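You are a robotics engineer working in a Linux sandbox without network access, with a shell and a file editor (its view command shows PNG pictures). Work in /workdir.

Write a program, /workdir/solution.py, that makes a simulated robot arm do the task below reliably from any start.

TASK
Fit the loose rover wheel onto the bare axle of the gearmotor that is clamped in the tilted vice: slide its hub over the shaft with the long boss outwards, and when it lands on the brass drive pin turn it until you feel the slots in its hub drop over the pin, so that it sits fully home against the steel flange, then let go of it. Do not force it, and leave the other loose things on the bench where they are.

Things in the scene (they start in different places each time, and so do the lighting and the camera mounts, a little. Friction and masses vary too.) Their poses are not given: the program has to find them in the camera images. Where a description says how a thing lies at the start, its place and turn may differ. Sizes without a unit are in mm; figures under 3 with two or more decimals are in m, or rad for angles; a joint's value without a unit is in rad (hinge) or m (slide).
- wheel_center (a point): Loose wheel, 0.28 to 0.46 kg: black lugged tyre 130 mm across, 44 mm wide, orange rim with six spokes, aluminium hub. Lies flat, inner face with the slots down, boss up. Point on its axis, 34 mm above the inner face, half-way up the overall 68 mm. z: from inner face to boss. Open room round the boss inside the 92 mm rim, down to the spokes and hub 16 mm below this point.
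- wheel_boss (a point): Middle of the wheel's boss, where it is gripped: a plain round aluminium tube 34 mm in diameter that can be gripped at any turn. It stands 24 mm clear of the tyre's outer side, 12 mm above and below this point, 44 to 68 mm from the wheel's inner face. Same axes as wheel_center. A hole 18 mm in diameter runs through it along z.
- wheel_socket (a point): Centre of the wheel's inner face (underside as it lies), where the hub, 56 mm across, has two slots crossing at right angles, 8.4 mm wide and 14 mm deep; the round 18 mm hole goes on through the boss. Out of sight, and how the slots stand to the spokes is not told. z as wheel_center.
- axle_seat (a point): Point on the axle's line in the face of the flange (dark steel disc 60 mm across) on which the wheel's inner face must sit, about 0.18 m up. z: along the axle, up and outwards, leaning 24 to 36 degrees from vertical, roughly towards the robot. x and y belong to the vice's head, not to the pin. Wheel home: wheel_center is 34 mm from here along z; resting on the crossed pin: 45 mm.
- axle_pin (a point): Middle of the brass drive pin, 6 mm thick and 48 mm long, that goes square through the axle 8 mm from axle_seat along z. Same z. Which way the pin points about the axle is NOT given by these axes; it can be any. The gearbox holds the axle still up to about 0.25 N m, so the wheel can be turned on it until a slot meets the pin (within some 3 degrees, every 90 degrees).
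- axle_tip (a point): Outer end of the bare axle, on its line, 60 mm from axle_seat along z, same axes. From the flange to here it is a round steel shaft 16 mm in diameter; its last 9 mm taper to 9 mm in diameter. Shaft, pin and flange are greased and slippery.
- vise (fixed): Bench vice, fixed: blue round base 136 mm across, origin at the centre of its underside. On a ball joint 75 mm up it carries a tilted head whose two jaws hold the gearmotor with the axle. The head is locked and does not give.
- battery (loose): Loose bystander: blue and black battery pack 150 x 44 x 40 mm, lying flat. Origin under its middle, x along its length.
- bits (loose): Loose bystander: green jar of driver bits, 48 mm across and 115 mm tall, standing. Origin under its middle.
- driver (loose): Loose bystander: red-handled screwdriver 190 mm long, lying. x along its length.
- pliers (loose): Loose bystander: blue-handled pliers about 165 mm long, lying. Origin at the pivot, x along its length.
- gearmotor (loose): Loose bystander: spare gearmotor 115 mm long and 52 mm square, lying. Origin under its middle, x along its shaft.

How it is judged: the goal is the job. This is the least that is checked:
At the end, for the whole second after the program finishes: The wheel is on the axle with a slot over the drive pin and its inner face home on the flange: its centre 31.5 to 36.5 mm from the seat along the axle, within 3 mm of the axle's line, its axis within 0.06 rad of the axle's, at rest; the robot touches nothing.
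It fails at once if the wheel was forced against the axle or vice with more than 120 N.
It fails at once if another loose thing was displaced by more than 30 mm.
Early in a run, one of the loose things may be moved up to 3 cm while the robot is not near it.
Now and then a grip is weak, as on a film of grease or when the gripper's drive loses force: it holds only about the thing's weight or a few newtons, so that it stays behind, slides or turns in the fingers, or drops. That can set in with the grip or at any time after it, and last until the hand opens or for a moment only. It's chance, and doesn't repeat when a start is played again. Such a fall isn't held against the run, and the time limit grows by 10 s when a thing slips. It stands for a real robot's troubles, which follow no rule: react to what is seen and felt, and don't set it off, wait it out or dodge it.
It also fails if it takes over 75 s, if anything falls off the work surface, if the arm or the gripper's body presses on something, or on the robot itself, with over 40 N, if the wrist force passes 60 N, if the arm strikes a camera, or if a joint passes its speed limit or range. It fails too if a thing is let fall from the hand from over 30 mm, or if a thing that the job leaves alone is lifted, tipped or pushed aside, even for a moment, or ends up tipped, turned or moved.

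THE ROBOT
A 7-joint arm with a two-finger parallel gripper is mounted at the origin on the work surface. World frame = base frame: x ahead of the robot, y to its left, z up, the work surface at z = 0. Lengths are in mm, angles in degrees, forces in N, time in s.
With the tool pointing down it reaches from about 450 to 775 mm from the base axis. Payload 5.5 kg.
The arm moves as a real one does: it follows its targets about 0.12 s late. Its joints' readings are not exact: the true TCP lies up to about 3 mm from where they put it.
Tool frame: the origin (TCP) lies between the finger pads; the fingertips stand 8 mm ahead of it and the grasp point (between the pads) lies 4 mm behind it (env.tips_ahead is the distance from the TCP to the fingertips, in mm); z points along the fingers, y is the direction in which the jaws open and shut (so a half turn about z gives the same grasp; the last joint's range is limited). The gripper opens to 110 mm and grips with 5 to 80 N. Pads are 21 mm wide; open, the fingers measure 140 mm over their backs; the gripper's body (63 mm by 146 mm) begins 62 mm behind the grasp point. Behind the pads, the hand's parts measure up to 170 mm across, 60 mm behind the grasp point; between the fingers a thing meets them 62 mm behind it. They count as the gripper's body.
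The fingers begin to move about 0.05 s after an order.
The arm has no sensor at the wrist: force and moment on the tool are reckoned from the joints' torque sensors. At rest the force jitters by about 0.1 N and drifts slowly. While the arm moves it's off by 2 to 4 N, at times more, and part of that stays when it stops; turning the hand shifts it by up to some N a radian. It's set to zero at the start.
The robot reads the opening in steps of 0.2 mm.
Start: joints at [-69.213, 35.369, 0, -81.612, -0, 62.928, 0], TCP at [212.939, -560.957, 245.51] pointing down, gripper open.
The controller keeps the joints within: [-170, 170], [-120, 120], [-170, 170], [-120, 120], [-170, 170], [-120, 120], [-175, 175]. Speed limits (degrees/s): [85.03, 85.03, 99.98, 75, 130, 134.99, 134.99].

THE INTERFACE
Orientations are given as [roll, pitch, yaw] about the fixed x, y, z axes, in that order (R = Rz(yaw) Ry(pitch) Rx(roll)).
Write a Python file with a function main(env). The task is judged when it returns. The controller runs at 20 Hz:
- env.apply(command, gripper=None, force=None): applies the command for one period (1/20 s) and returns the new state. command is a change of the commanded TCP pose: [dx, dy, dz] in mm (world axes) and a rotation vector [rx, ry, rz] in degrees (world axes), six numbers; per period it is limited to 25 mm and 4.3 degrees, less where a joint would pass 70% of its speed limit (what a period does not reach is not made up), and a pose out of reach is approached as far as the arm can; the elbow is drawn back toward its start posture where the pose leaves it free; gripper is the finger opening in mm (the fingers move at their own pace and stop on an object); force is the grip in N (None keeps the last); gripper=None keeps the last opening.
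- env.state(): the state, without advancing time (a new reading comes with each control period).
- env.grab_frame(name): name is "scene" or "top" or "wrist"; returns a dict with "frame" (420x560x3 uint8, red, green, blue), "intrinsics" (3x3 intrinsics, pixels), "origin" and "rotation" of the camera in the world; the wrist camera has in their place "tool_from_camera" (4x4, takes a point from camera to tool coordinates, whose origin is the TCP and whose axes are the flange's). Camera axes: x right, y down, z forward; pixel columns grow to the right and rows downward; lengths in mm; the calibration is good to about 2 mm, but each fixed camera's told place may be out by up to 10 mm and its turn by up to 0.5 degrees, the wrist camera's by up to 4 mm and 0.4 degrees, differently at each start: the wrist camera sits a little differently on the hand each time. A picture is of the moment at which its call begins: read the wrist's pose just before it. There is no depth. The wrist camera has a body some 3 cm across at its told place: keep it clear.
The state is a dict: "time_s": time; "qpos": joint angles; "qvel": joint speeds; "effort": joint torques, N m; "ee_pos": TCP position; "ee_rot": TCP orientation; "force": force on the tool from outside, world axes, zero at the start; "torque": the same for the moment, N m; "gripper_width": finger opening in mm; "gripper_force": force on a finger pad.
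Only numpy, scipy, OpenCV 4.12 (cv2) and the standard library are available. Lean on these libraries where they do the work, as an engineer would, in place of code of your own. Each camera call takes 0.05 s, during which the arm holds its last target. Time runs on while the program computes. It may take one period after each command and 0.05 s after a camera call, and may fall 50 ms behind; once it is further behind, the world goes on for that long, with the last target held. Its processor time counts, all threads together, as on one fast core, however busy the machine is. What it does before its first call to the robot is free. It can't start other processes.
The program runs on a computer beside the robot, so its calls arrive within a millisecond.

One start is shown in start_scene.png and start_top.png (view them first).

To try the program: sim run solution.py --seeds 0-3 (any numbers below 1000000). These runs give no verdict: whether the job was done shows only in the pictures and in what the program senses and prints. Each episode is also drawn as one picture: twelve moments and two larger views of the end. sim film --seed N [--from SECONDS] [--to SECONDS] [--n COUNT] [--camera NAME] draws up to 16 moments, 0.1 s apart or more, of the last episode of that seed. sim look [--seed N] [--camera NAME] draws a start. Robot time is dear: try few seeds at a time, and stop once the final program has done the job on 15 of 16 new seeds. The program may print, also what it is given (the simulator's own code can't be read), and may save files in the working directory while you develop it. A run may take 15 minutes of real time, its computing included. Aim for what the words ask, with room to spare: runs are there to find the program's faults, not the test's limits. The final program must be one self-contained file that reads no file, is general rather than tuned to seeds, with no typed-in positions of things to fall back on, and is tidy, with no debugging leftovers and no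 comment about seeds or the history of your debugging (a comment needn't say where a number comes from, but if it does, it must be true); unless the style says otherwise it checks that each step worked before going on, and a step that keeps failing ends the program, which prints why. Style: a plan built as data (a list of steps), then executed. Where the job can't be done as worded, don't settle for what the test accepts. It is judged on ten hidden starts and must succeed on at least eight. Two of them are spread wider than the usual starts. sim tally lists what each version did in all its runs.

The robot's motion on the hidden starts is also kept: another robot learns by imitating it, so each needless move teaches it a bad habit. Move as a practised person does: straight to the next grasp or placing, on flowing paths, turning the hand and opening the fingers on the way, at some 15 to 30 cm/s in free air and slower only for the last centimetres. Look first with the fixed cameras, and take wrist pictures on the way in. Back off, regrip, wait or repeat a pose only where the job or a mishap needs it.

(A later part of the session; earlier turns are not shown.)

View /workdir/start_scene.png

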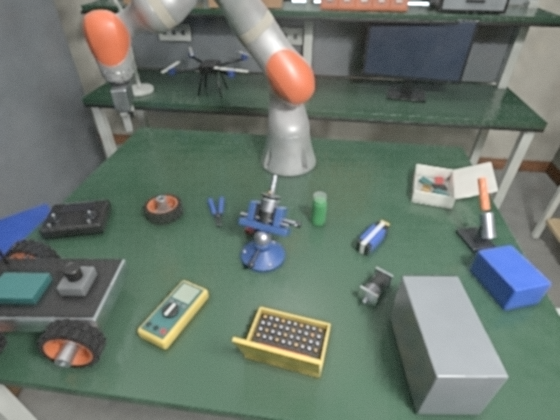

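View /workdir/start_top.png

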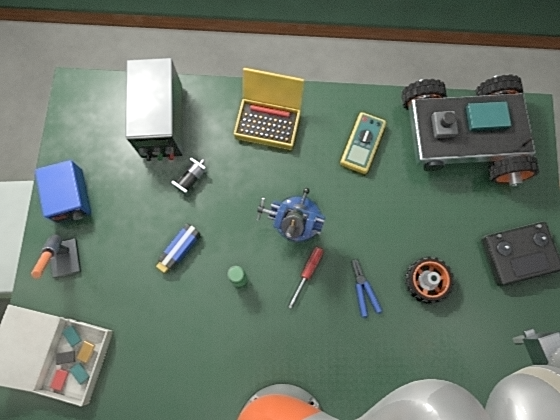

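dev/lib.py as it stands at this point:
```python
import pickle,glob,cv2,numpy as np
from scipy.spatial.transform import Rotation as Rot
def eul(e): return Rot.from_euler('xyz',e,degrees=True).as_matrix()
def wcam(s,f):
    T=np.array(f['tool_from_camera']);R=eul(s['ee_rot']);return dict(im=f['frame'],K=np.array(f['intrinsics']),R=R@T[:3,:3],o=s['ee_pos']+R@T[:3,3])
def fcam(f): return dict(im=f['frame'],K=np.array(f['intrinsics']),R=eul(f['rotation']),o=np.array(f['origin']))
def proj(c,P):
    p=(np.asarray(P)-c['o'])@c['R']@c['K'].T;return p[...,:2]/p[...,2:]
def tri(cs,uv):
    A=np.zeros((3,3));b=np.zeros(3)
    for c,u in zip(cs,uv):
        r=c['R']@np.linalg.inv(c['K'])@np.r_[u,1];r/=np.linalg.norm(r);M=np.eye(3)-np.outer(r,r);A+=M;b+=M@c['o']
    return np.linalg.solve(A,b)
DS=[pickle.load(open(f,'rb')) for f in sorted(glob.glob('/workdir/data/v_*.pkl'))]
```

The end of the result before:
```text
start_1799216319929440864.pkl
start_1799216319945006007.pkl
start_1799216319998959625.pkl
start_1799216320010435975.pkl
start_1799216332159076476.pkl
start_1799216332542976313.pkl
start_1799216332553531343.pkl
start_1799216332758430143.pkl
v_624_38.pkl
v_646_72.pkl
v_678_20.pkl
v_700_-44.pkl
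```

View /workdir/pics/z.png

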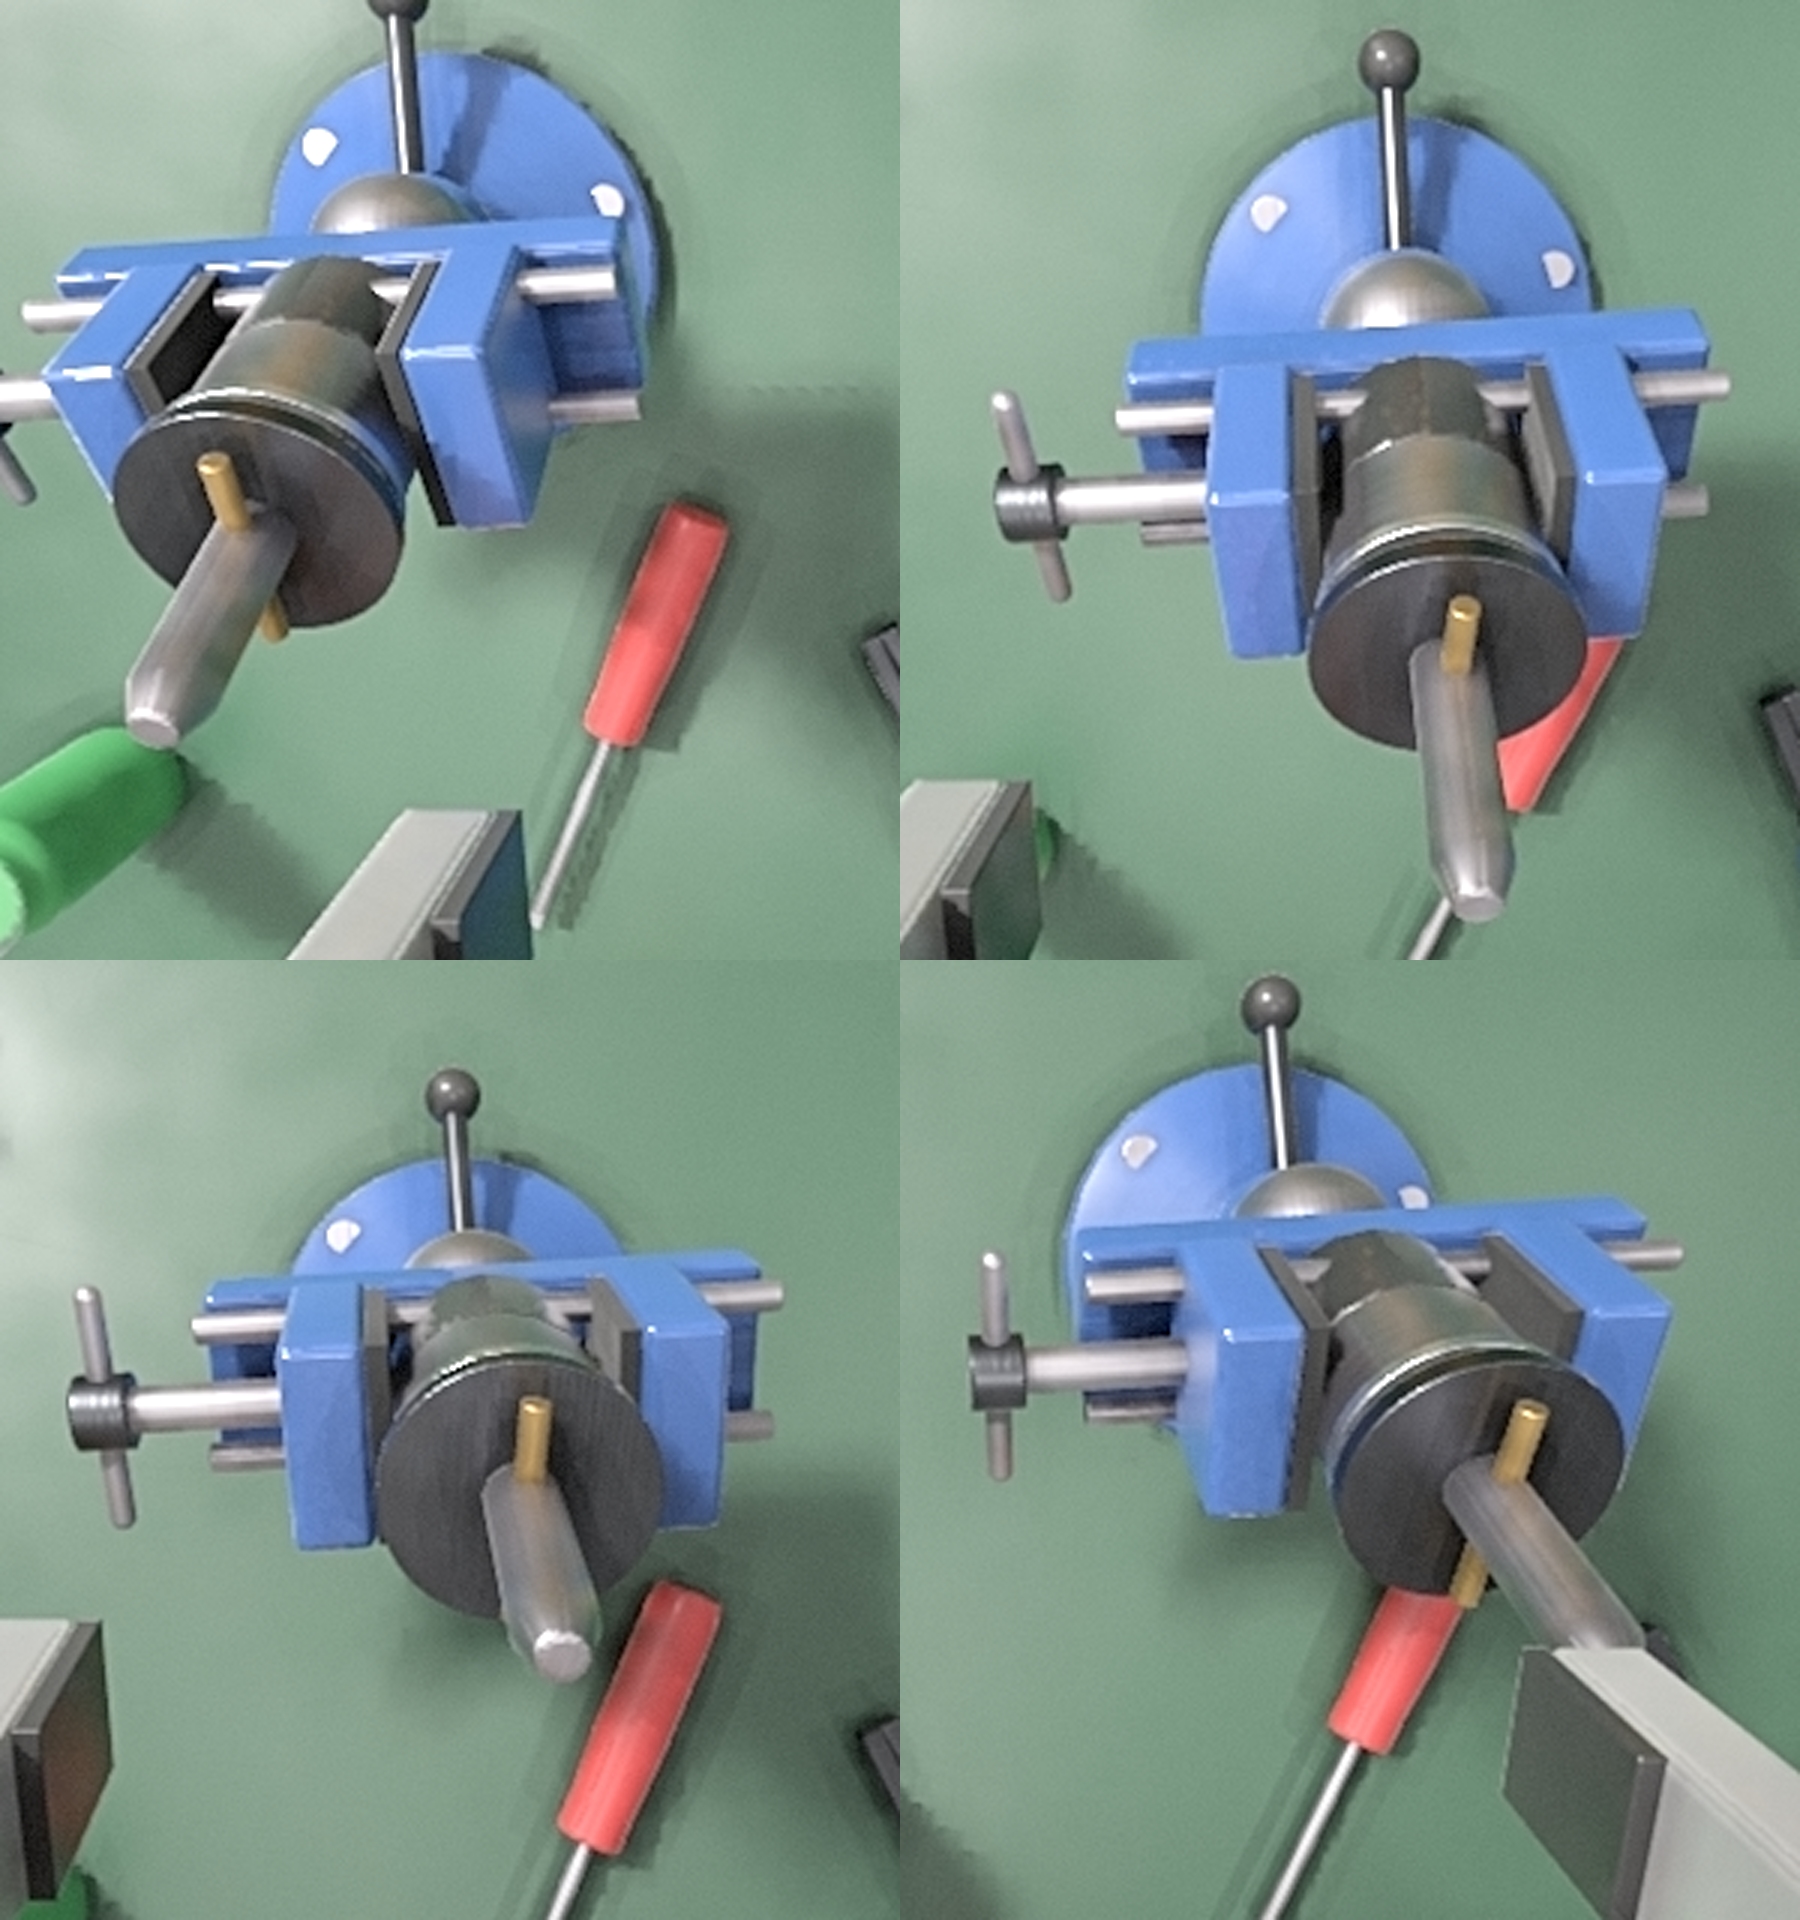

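```bash
cd /workdir/dev; cat > t.py <<'E'
from lib import *
d=DS[0];K=[0,2,3,4];off=[(0,0),(130,10),(140,50),(260,40)];org=[(0,0),(900,0),(0,960),(900,960)]
cs=[wcam(*d['shots'][k]) for k in K]
P={'tip':[(153,728),(1478,903),(561,1657),None],
'flange':[(258,521),(1447,654),(521,1486),(1478,1478)],
'knob':[None,(1389,61),(453,1095),(1270,1004)],
'Ljaw far outer':[(45,372),(1208,492),(279,1350),(1218,1328)],
'Ljaw far inner':[(122,368),(1293,491),(364,1348),(1305,1326)],
'Ljaw near outer':[None,(1226,658),(298,1549),(1206,1514)],
'Ljaw near inner':[None,(1303,655),(374,1546),(1286,1514)],
'Rjaw far inner':[(402,350),(1574,476),(640,1326),(1584,1310)],
'Rjaw far outer':[(480,346),(1664,471),(728,1321),(1671,1304)],
'Rjaw near outer':[(530,526),(1643,636),(720,1526),None],
'bed top far L':[(55,275),(1126,377),(206,1303),(1080,1252)],
'bed bot far L':[(80,249),(1136,341),(216,1281),(1082,1228)],
'bed top far R':[(617,236),(1709,344),(760,1270),(1647,1220)],
'bed bot far R':[(619,217),(1695,310),(742,1250),(1617,1198)],
'bed top near R':[(640,388),(1690,478),(754,1408),None],
'handle':[None,(1030,502),(102,1412),(998,1372)],
'ball':[(392,252),(1404,330),(472,1304),(1312,1242)],
'base':[(465,240),(1397,305),(462,1335),(1258,1250)],
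}
X={}
for n,L in P.items():
    I=[i for i in range(4) if L[i]];uv=[(np.array(L[i])-org[i]+.5)/3-.5+off[i] for i in I]
    X[n]=tri([cs[i] for i in I],uv);print(n,X[n].round(1),np.round([np.linalg.norm(proj(cs[i],X[n])-u) for i,u in zip(I,uv)],1))
z=X['tip']-X['flange'];print(np.linalg.norm(z),np.degrees(np.arccos(z[2]/np.linalg.norm(z))));z/=np.linalg.norm(z)
y=X['bed top far L']-X['bed top far R'];print(y/np.linalg.norm(y),y@z);y-=z*(y@z);y/=np.linalg.norm(y);R=np.c_[np.cross(y,z),y,z]
for n in X:print(n,((X[n]-X['flange'])@R).round(1))
E
python3 t.py
```

```text
tip [531.3  30.  246.7] [1.  0.4 0.8]
flange [558.8  31.8 192.2] [1.  0.7 0.9 1.2]
knob [694.4  40.6  38.7] [0.3 0.5 0.5]
Ljaw far outer [589.9  84.2 174.3] [0.8 0.7 0.2 0.6]
Ljaw far inner [590.5  65.3 176. ] [1.6 0.5 0.8 0.7]
Ljaw near outer [544.5  82.1 156.2] [0.9 1.1 0.2]
Ljaw near inner [545.3  63.4 157.8] [0.8 0.3 0.8]
Rjaw far inner [594.5   2.8 174.3] [1.5 1.7 1.3 1.1]
Rjaw far outer [595.7 -16.  176.1] [1.1 1.1 1.  1.1]
Rjaw near outer [550.4 -19.2 156.2] [0.4 0.3 0.3]
bed top far L [609.7 110.1 122.6] [2.1 1.  0.9 0.5]
bed bot far L [617.1 108.9 112. ] [1.  0.2 0.1 0.8]
bed top far R [618.6 -39.1 123. ] [3.3 1.6 0.7 1. ]
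bed bot far R [625.6 -37.8 110.9] [0.9 0.8 0.6 1.1]
bed top near R [581.  -40.9 110.9] [0.7 0.7 1.2]
handle [578.7 133.  137.6] [0.9 0.5 0.9]
ball [616.6  36.2  77.6] [1.1 1.1 0.2 1.8]
base [619.1  35.3   4.7] [3.  1.3 2.1 2.5]
61.123521896062975 26.79453168397339
[-0.06014098  0.99818718 -0.00232665] -0.711324703193644
tip [ 0.   0.  61.1]
flange [0. 0. 0.]
knob [ 5.210e+01  1.000e-01 -1.983e+02]
Ljaw far outer [ 22.5  50.3 -31.5]
Ljaw far inner [ 22.8  31.4 -29.7]
Ljaw near outer [-26.2  51.  -27.2]
Ljaw near inner [-25.8  32.3 -25.6]
Rjaw far inner [ 22.2 -31.2 -31.1]
Rjaw far outer [ 23.  -50.  -29.5]
Rjaw near outer [-26.5 -50.5 -26.8]
bed top far L [ 18.3  74.9 -87.3]
bed bot far L [  20.    73.1 -100.1]
bed top far R [ 18.3 -74.7 -86.6]
bed bot far R [  19.1  -73.8 -100.5]
bed top near R [-20.9 -74.1 -80.4]
handle [ -1.3  99.6 -60.7]
ball [ 1.000e-01  5.000e-01 -1.284e+02]
base [ -30.6   -0.6 -194.6]
```

```bash
cd /workdir/dev; cat > ba.py <<'E'
from lib import *
from scipy.optimize import least_squares
import itertools,sys
A=np.linspace(0,2*np.pi,48,endpoint=False)
def lathe(*rz): return np.vstack([np.c_[r*np.cos(A),r*np.sin(A),A*0+z] for r,z in rz])
def box(*r): return np.array(list(itertools.product(*r)),float)
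N0=dict(L=126,baseh=5,baser=68,bx=20,by=75,b0=25,b1=41,jx=25,j0=31,j1=51,jt=98,ft=5,mr=26,k1=0,fr=30,sr=8,tl=60,f=1)
def parts(m):
    L=m['L']
    return [('base',0,'blue',lathe((m['baser'],0),(m['baser'],m['baseh']))),
     ('ball',1,None,lathe((16,-16),(23,0),(16,16))),
     ('bed',1,'blue',box((-m['bx'],m['bx']),(-m['by'],m['by']),(m['b0'],m['b1']))),
     ('rod',1,None,box((12,20),(-77,77),(46,56))),('rod',1,None,box((-20,-12),(-77,77),(46,56))),
     ('screw',1,None,box((-6,6),(50,108),(60,72))),
     ('jaw',1,'blue',box((-m['jx'],m['jx']),(m['j0'],m['j1']),(m['b1'],m['jt']))),
     ('jaw',1,'blue',box((-m['jx'],m['jx']),(-m['j1'],-m['j0']),(m['b1'],m['jt']))),
     ('motor',1,None,lathe((22,m['b1']),(27,75),(28,L-8))),
     ('flange',1,'any',lathe((m['fr'],L))),
     ('shaft',1,'any',lathe((m['sr'],L),(m['sr'],L+m['tl']-9),(4.5,L+m['tl'])))]
def world(p,head,V):
    if not head: return V+[p[0],p[1],p[2]]
    return Rot.from_euler('ZYZ',[p[4],-p[3],p[5]],degrees=True).apply(V)+[p[0],p[1],p[2]+75]
def cam(c,e,s):
    Rt=eul(s['ee_rot']);return dict(c,R=c['R']@Rot.from_rotvec(e[3:],degrees=True).as_matrix(),o=c['o']+Rt@e[:3])
def pj(c,P,m):
    q=(P-c['o'])@c['R'];q=q[:,:2]/q[:,2:];q=q*m['f']*(1+m['k1']*(q**2).sum(1,keepdims=True));return q*c['K'][0,0]+c['K'][:2,2]
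def match(c,p,m,R):
    lab=cv2.cvtColor(c['im'].astype('f4')/255,cv2.COLOR_RGB2Lab)*np.float32([1,1.5,1.5])
    cover=np.zeros((420,560),'u1');cover[385:]=1;cover[265:,:185]=1;cover[265:,445:]=1;out=[]
    for k,(n,h,kind,V) in reversed(list(enumerate(parts(m)))):
        uv=pj(c,world(p,h,V),m);H=cv2.convexHull(uv.astype('f4'),returnPoints=False)[:,0]
        if kind:
            i,j=H,np.roll(H,-1);ln=np.linalg.norm(uv[j]-uv[i],axis=1);cs=np.r_[0,np.cumsum(ln)];s=np.arange(0,cs[-1],3);e=np.searchsorted(cs,s,'right')-1;t=(s-cs[e])/ln[e]
            i,j=i[e],j[e];q=uv[i]+(uv[j]-uv[i])*t[:,None];d=(uv[j]-uv[i])/ln[e,None];nr=np.c_[d[:,1],-d[:,0]]
            ok=(q[:,0]>R+2)&(q[:,0]<557-R)&(q[:,1]>R+2)&(q[:,1]<417-R);ok[ok]=cv2.dilate(cover,np.ones((5,5)))[q[ok,1].astype(int),q[ok,0].astype(int)]==0
            i,j,t,q,nr=i[ok],j[ok],t[ok],q[ok],nr[ok]
            if len(q):
                o=np.arange(-R-1,R+1.1,.5);g=(q[:,None]+nr[:,None]*o[:,None]).astype('f4');pr=cv2.remap(lab,g[...,0],g[...,1],1)
                df=pr[:,4:]-pr[:,:-4];o=o[2:-2]
                sc=df[...,2] if kind=='blue' else np.linalg.norm(df,axis=2)
                b=(sc*np.exp(-.5*(o/R)**2)).argmax(1);r=np.arange(len(b));ok=(b>0)&(b<len(o)-1)&(sc[r,b]>(15 if kind=='blue' else 6));b=np.clip(b,1,len(o)-2)
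                a0,a1,a2=sc[r,b-1],sc[r,b],sc[r,b+1];off=o[b]+.5*np.clip(.5*(a0-a2)/np.minimum(a0-2*a1+a2,-1e-3),-1,1)
                z=q+nr*off[:,None];out.append((k,i[ok],j[ok],t[ok],z[ok],nr[ok]))
        cv2.fillConvexPoly(cover,np.round(uv[H]).astype('i4'),1)
    return out
def res(c,p,m,M,P=None):
    P=P or parts(m);r=[]
    for k,i,j,t,z,nr in M:
        uv=pj(c,world(p,P[k][1],P[k][3]),m);r.append(((uv[i]+(uv[j]-uv[i])*t[:,None]-z)*nr).sum(1))
    return np.concatenate(r)
if __name__=='__main__':
  clicks=[((50,243),(317,313),(327,283)),None,((95,246),(360,312),(369,288)),None]
  PS=[];E=[np.zeros(6) for d in DS];m=dict(N0)
  def render(c,p):
    im=np.zeros((420,560),'f4')
    for n,h,kind,V in parts(m): cv2.fillConvexPoly(im,cv2.convexHull(pj(c,world(p,h,V),m).astype('i4')),float(kind=='blue'))
    return im
  from scipy.optimize import minimize
  for d in DS:
    cs=[wcam(*s) for s in d['shots'][:5]];B=[(cv2.cvtColor(c['im'].astype('f4')/255,cv2.COLOR_RGB2Lab)[...,2]<-12)-.4 for c in cs]
    f=lambda x:-sum((render(c,[x[0],x[1],0,x[2],x[3],0])*b).sum() for c,b in zip(cs[::2],B[::2]))
    x=min(([d['V'][0]-7,d['V'][1],30,a] for a in range(-30,31,5)),key=f)
    x=minimize(f,x,method='Nelder-Mead',options=dict(initial_simplex=np.vstack([x,x+np.eye(4)*5]),xatol=.2,fatol=5)).x;print(x)
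    PS.append(np.array([x[0],x[1],0,x[2],x[3],0]))
  for it,R in enumerate((8,5,3,3,2,2)):
    free=[] if it<1 else [k for k in N0 if k not in sys.argv[1:]]
    MM=[[match(cam(wcam(*s),e,s[0]),p,m,R) for s in d['shots'][:6]] for d,p,e in zip(DS,PS,E)]
    C0=[[wcam(*s) for s in d['shots'][:6]] for d in DS]
    def un(x):
        mm=dict(m);mm.update(zip(free,x[48:]));return x[:24].reshape(4,6),x[24:48].reshape(4,6),mm
    def F(x):
        ps,es,mm=un(x);P=parts(mm)
        return np.concatenate([res(cam(c,e,s[0]),p,mm,M,P) for d,p,e,Ms,cs in zip(DS,ps,es,MM,C0) for s,M,c in zip(d['shots'],Ms,cs)]+[(es/[2,2,2,.2,.2,.2]).ravel(),ps[:,2]/2,(x[48:]-[N0[k] for k in free])/5])
    r=least_squares(F,np.r_[np.ravel(PS),np.ravel(E),[m[k] for k in free]],loss='soft_l1',f_scale=.4,max_nfev=10,x_scale='jac');PS,E,m=un(r.x)
    print(R,np.median(abs(r.fun)),{k:round(float(v),3) for k,v in m.items()})
  np.set_printoptions(suppress=True,precision=2);print(PS);print(E);pickle.dump((PS,E,m),open('../data/ba.pk','wb'))
  o=[]
  for d,p,e,Ms in zip(DS,PS,E,MM):
    row=[]
    for k in(0,2,4):
        s=d['shots'][k];c=cam(wcam(*s),e,s[0]);im=cv2.resize(c['im'],None,fx=2,fy=2)
        for n,h,kind,V in parts(m):
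            if kind: cv2.polylines(im,[cv2.convexHull((pj(c,world(p,h,V),m)*2*8+4).astype('i4'))],True,(255,255,0),1,cv2.LINE_AA,3)
        for M in Ms[k]:
            for z in M[4]: cv2.circle(im,tuple(np.round(z*2+.5).astype(int)),1,(255,0,0),-1)
        u={0:0,2:260,4:520}[k];row.append(im[:660,u:u+600])
    o.append(np.hstack(row))
  cv2.imwrite('../pics/z.png',np.vstack(o[1:])[:,:,::-1])
E
time python3 ba.py fr sr tl
```

View /workdir/pics/z.png

```text
[614.00087994  35.33526012  26.99723831   3.68386854]
[657.17187401  71.0092355   34.50259176 -21.90572198]
[664.82505288  21.66476518  29.80503647  20.87032723]
[691.90829117 -59.45913614  32.83247408 -19.39036655]
8 0.6781933524777601 {'L': 126.0, 'baseh': 5.0, 'baser': 68.0, 'bx': 20.0, 'by': 75.0, 'b0': 25.0, 'b1': 41.0, 'jx': 25.0, 'j0': 31.0, 'j1': 51.0, 'jt': 98.0, 'ft': 5.0, 'mr': 26.0, 'k1': 0.0, 'fr': 30.0, 'sr': 8.0, 'tl': 60.0, 'f': 1.0}
5 0.306620887559058 {'L': 129.981, 'baseh': 6.657, 'baser': 68.185, 'bx': 21.737, 'by': 74.861, 'b0': 26.044, 'b1': 35.23, 'jx': 25.105, 'j0': 31.945, 'j1': 50.37, 'jt': 100.739, 'ft': 5.0, 'mr': 26.0, 'k1': -0.004, 'fr': 30.0, 'sr': 8.0, 'tl': 60.0, 'f': 1.012}
3 0.27644609095515216 {'L': 130.429, 'baseh': 7.882, 'baser': 68.123, 'bx': 22.631, 'by': 75.397, 'b0': 27.793, 'b1': 33.036, 'jx': 24.93, 'j0': 31.935, 'j1': 50.389, 'jt': 101.215, 'ft': 5.0, 'mr': 26.0, 'k1': -0.006, 'fr': 30.0, 'sr': 8.0, 'tl': 60.0, 'f': 1.008}
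3 0.2839544583164141 {'L': 130.541, 'baseh': 8.047, 'baser': 68.107, 'bx': 22.938, 'by': 75.548, 'b0': 28.39, 'b1': 32.619, 'jx': 24.878, 'j0': 31.914, 'j1': 50.4, 'jt': 101.331, 'ft': 5.0, 'mr': 26.0, 'k1': -0.005, 'fr': 30.0, 'sr': 8.0, 'tl': 60.0, 'f': 1.008}
2 0.27413807788895056 {'L': 130.63, 'baseh': 8.348, 'baser': 68.096, 'bx': 23.332, 'by': 75.482, 'b0': 29.121, 'b1': 32.314, 'jx': 24.838, 'j0': 31.89, 'j1': 50.425, 'jt': 101.432, 'ft': 5.0, 'mr': 26.0, 'k1': -0.006, 'fr': 30.0, 'sr': 8.0, 'tl': 60.0, 'f': 1.007}
2 0.26541419312916764 {'L': 130.687, 'baseh': 8.448, 'baser': 68.085, 'bx': 23.369, 'by': 75.517, 'b0': 29.255, 'b1': 32.261, 'jx': 24.822, 'j0': 31.895, 'j1': 50.418, 'jt': 101.497, 'ft': 5.0, 'mr': 26.0, 'k1': -0.006, 'fr': 30.0, 'sr': 8.0, 'tl': 60.0, 'f': 1.006}
[[611.24  34.75   0.34  25.22   4.27  -0.48]
 [658.2   68.61   0.09  33.19 -22.14  -0.05]
 [663.82  20.2    0.44  27.5   20.7   -0.09]
 [692.73 -58.     0.45  30.8  -18.6   -0.1 ]]
[[-0.53 -0.   -2.33 -0.33  0.25 -0.28]
 [-2.58  0.   -2.1  -0.22  0.51 -0.17]
 [-2.35  0.   -3.22 -0.37  0.26 -0.16]
 [-3.91 -0.   -4.38 -0.36 -0.02 -0.52]]

real	1m16.750s
user	1m31.423s
sys	0m1.607s
```

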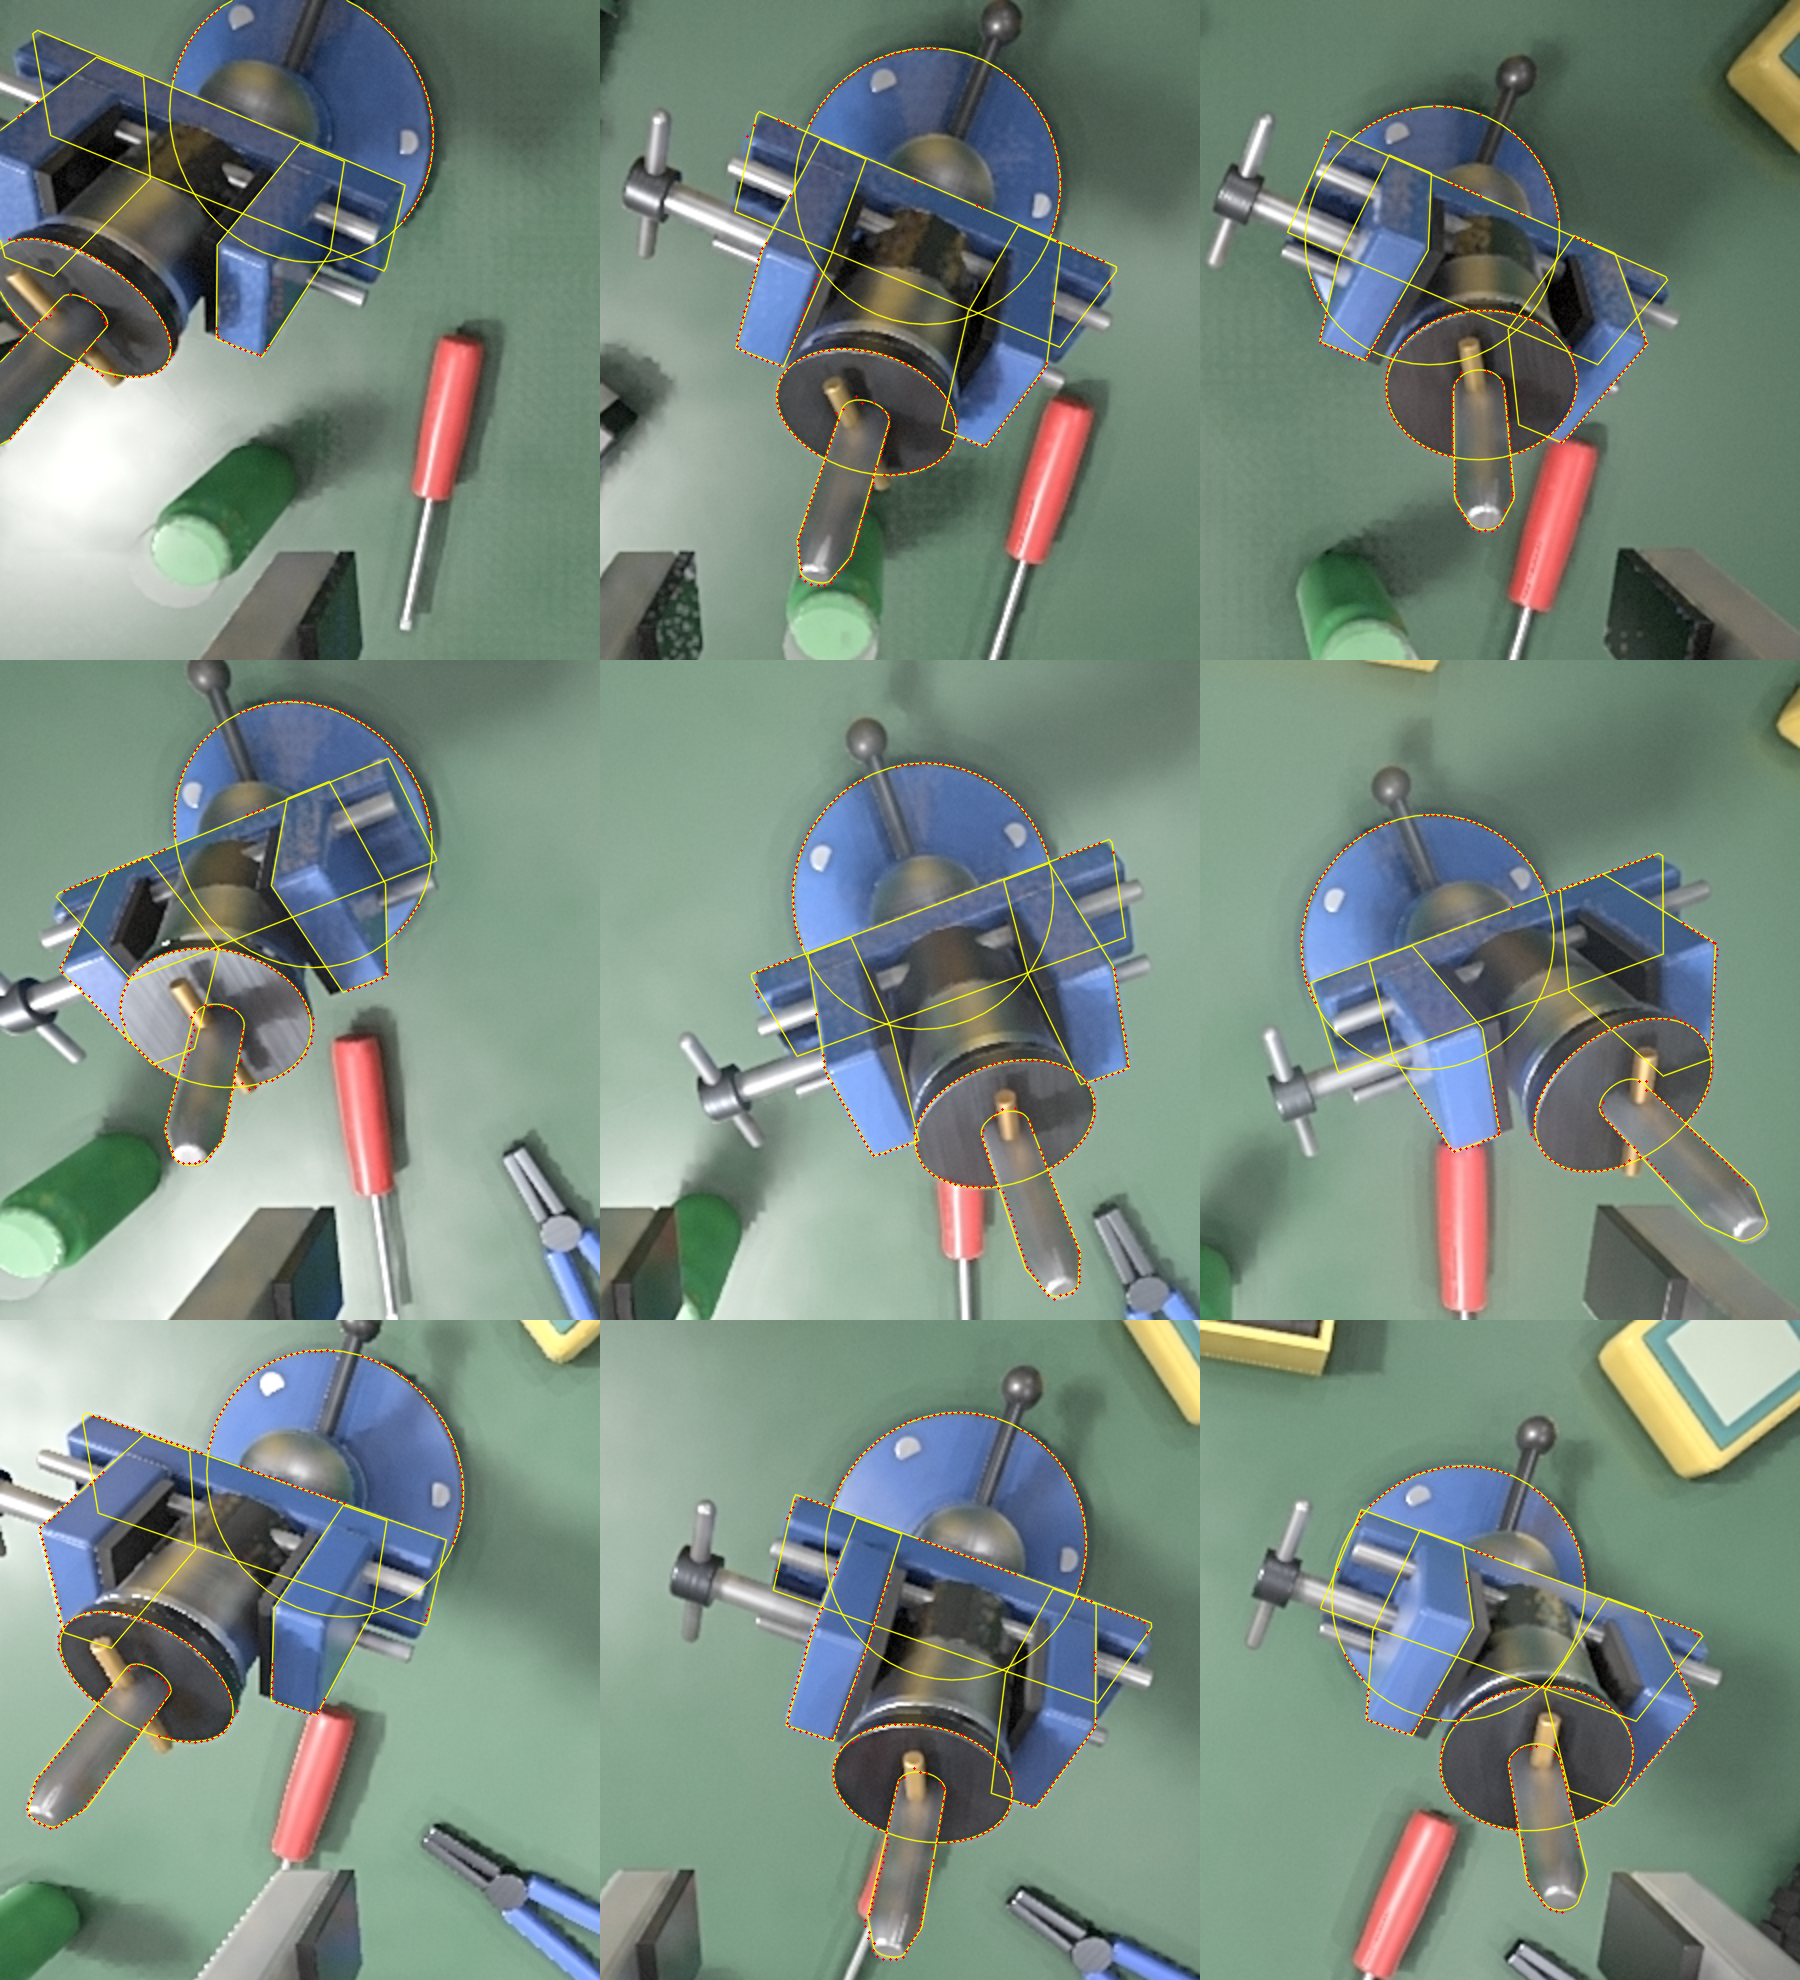

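```bash
cd /workdir/dev; (sed -i "s/b1=41/b1=40/;s/L=126/L=130/;s/baseh=5/baseh=8/;s/jt=98/jt=101/;s/bx=20/bx=22/" ba.py; python3 ba.py fr sr tl f k1 b1 baser | tail -9) 
cat > z2.py <<'E'
from lib import *
o=[]
for d in DS:
    im=d['shots'][6][1]['frame'];o.append(cv2.resize(im[250:400,110:500],None,fx=2.3,fy=2.3,interpolation=cv2.INTER_CUBIC))
p=[]
for f in sorted(glob.glob('../data/start*'))[:4]:
    im=pickle.load(open(f,'rb'))['wrist']['frame'];p.append(cv2.resize(np.hstack([im[250:400,20:215],im[250:400,365:560]]),None,fx=2.3,fy=2.3,interpolation=cv2.INTER_CUBIC))
cv2.imwrite('../pics/z.png',np.hstack([np.vstack(o),np.vstack(p)])[:,:,::-1])
E
python3 z2.py
```

View /workdir/pics/z.png

```text
2 0.3007818465519133 {'L': 130.525, 'baseh': 8.675, 'baser': 68.0, 'bx': 22.191, 'by': 74.926, 'b0': 27.294, 'b1': 40.0, 'jx': 24.893, 'j0': 31.857, 'j1': 50.352, 'jt': 101.478, 'ft': 5.0, 'mr': 26.0, 'k1': 0.0, 'fr': 30.0, 'sr': 8.0, 'tl': 60.0, 'f': 1.0}
[[611.73  34.46   1.12  25.68   4.07  -0.22]
 [656.89  68.72   0.56  33.29 -22.11   0.04]
 [663.27  19.72   1.02  27.71  20.41   0.14]
 [691.24 -58.03   1.05  30.85 -18.69   0.06]]
[[ 1.1  -0.   -1.53 -0.14  0.29 -0.3 ]
 [-0.9   0.   -1.16 -0.26  0.48 -0.16]
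 [-0.8   0.   -2.34 -0.32  0.33 -0.19]
 [-2.46 -0.   -3.57 -0.44 -0.03 -0.5 ]]
```

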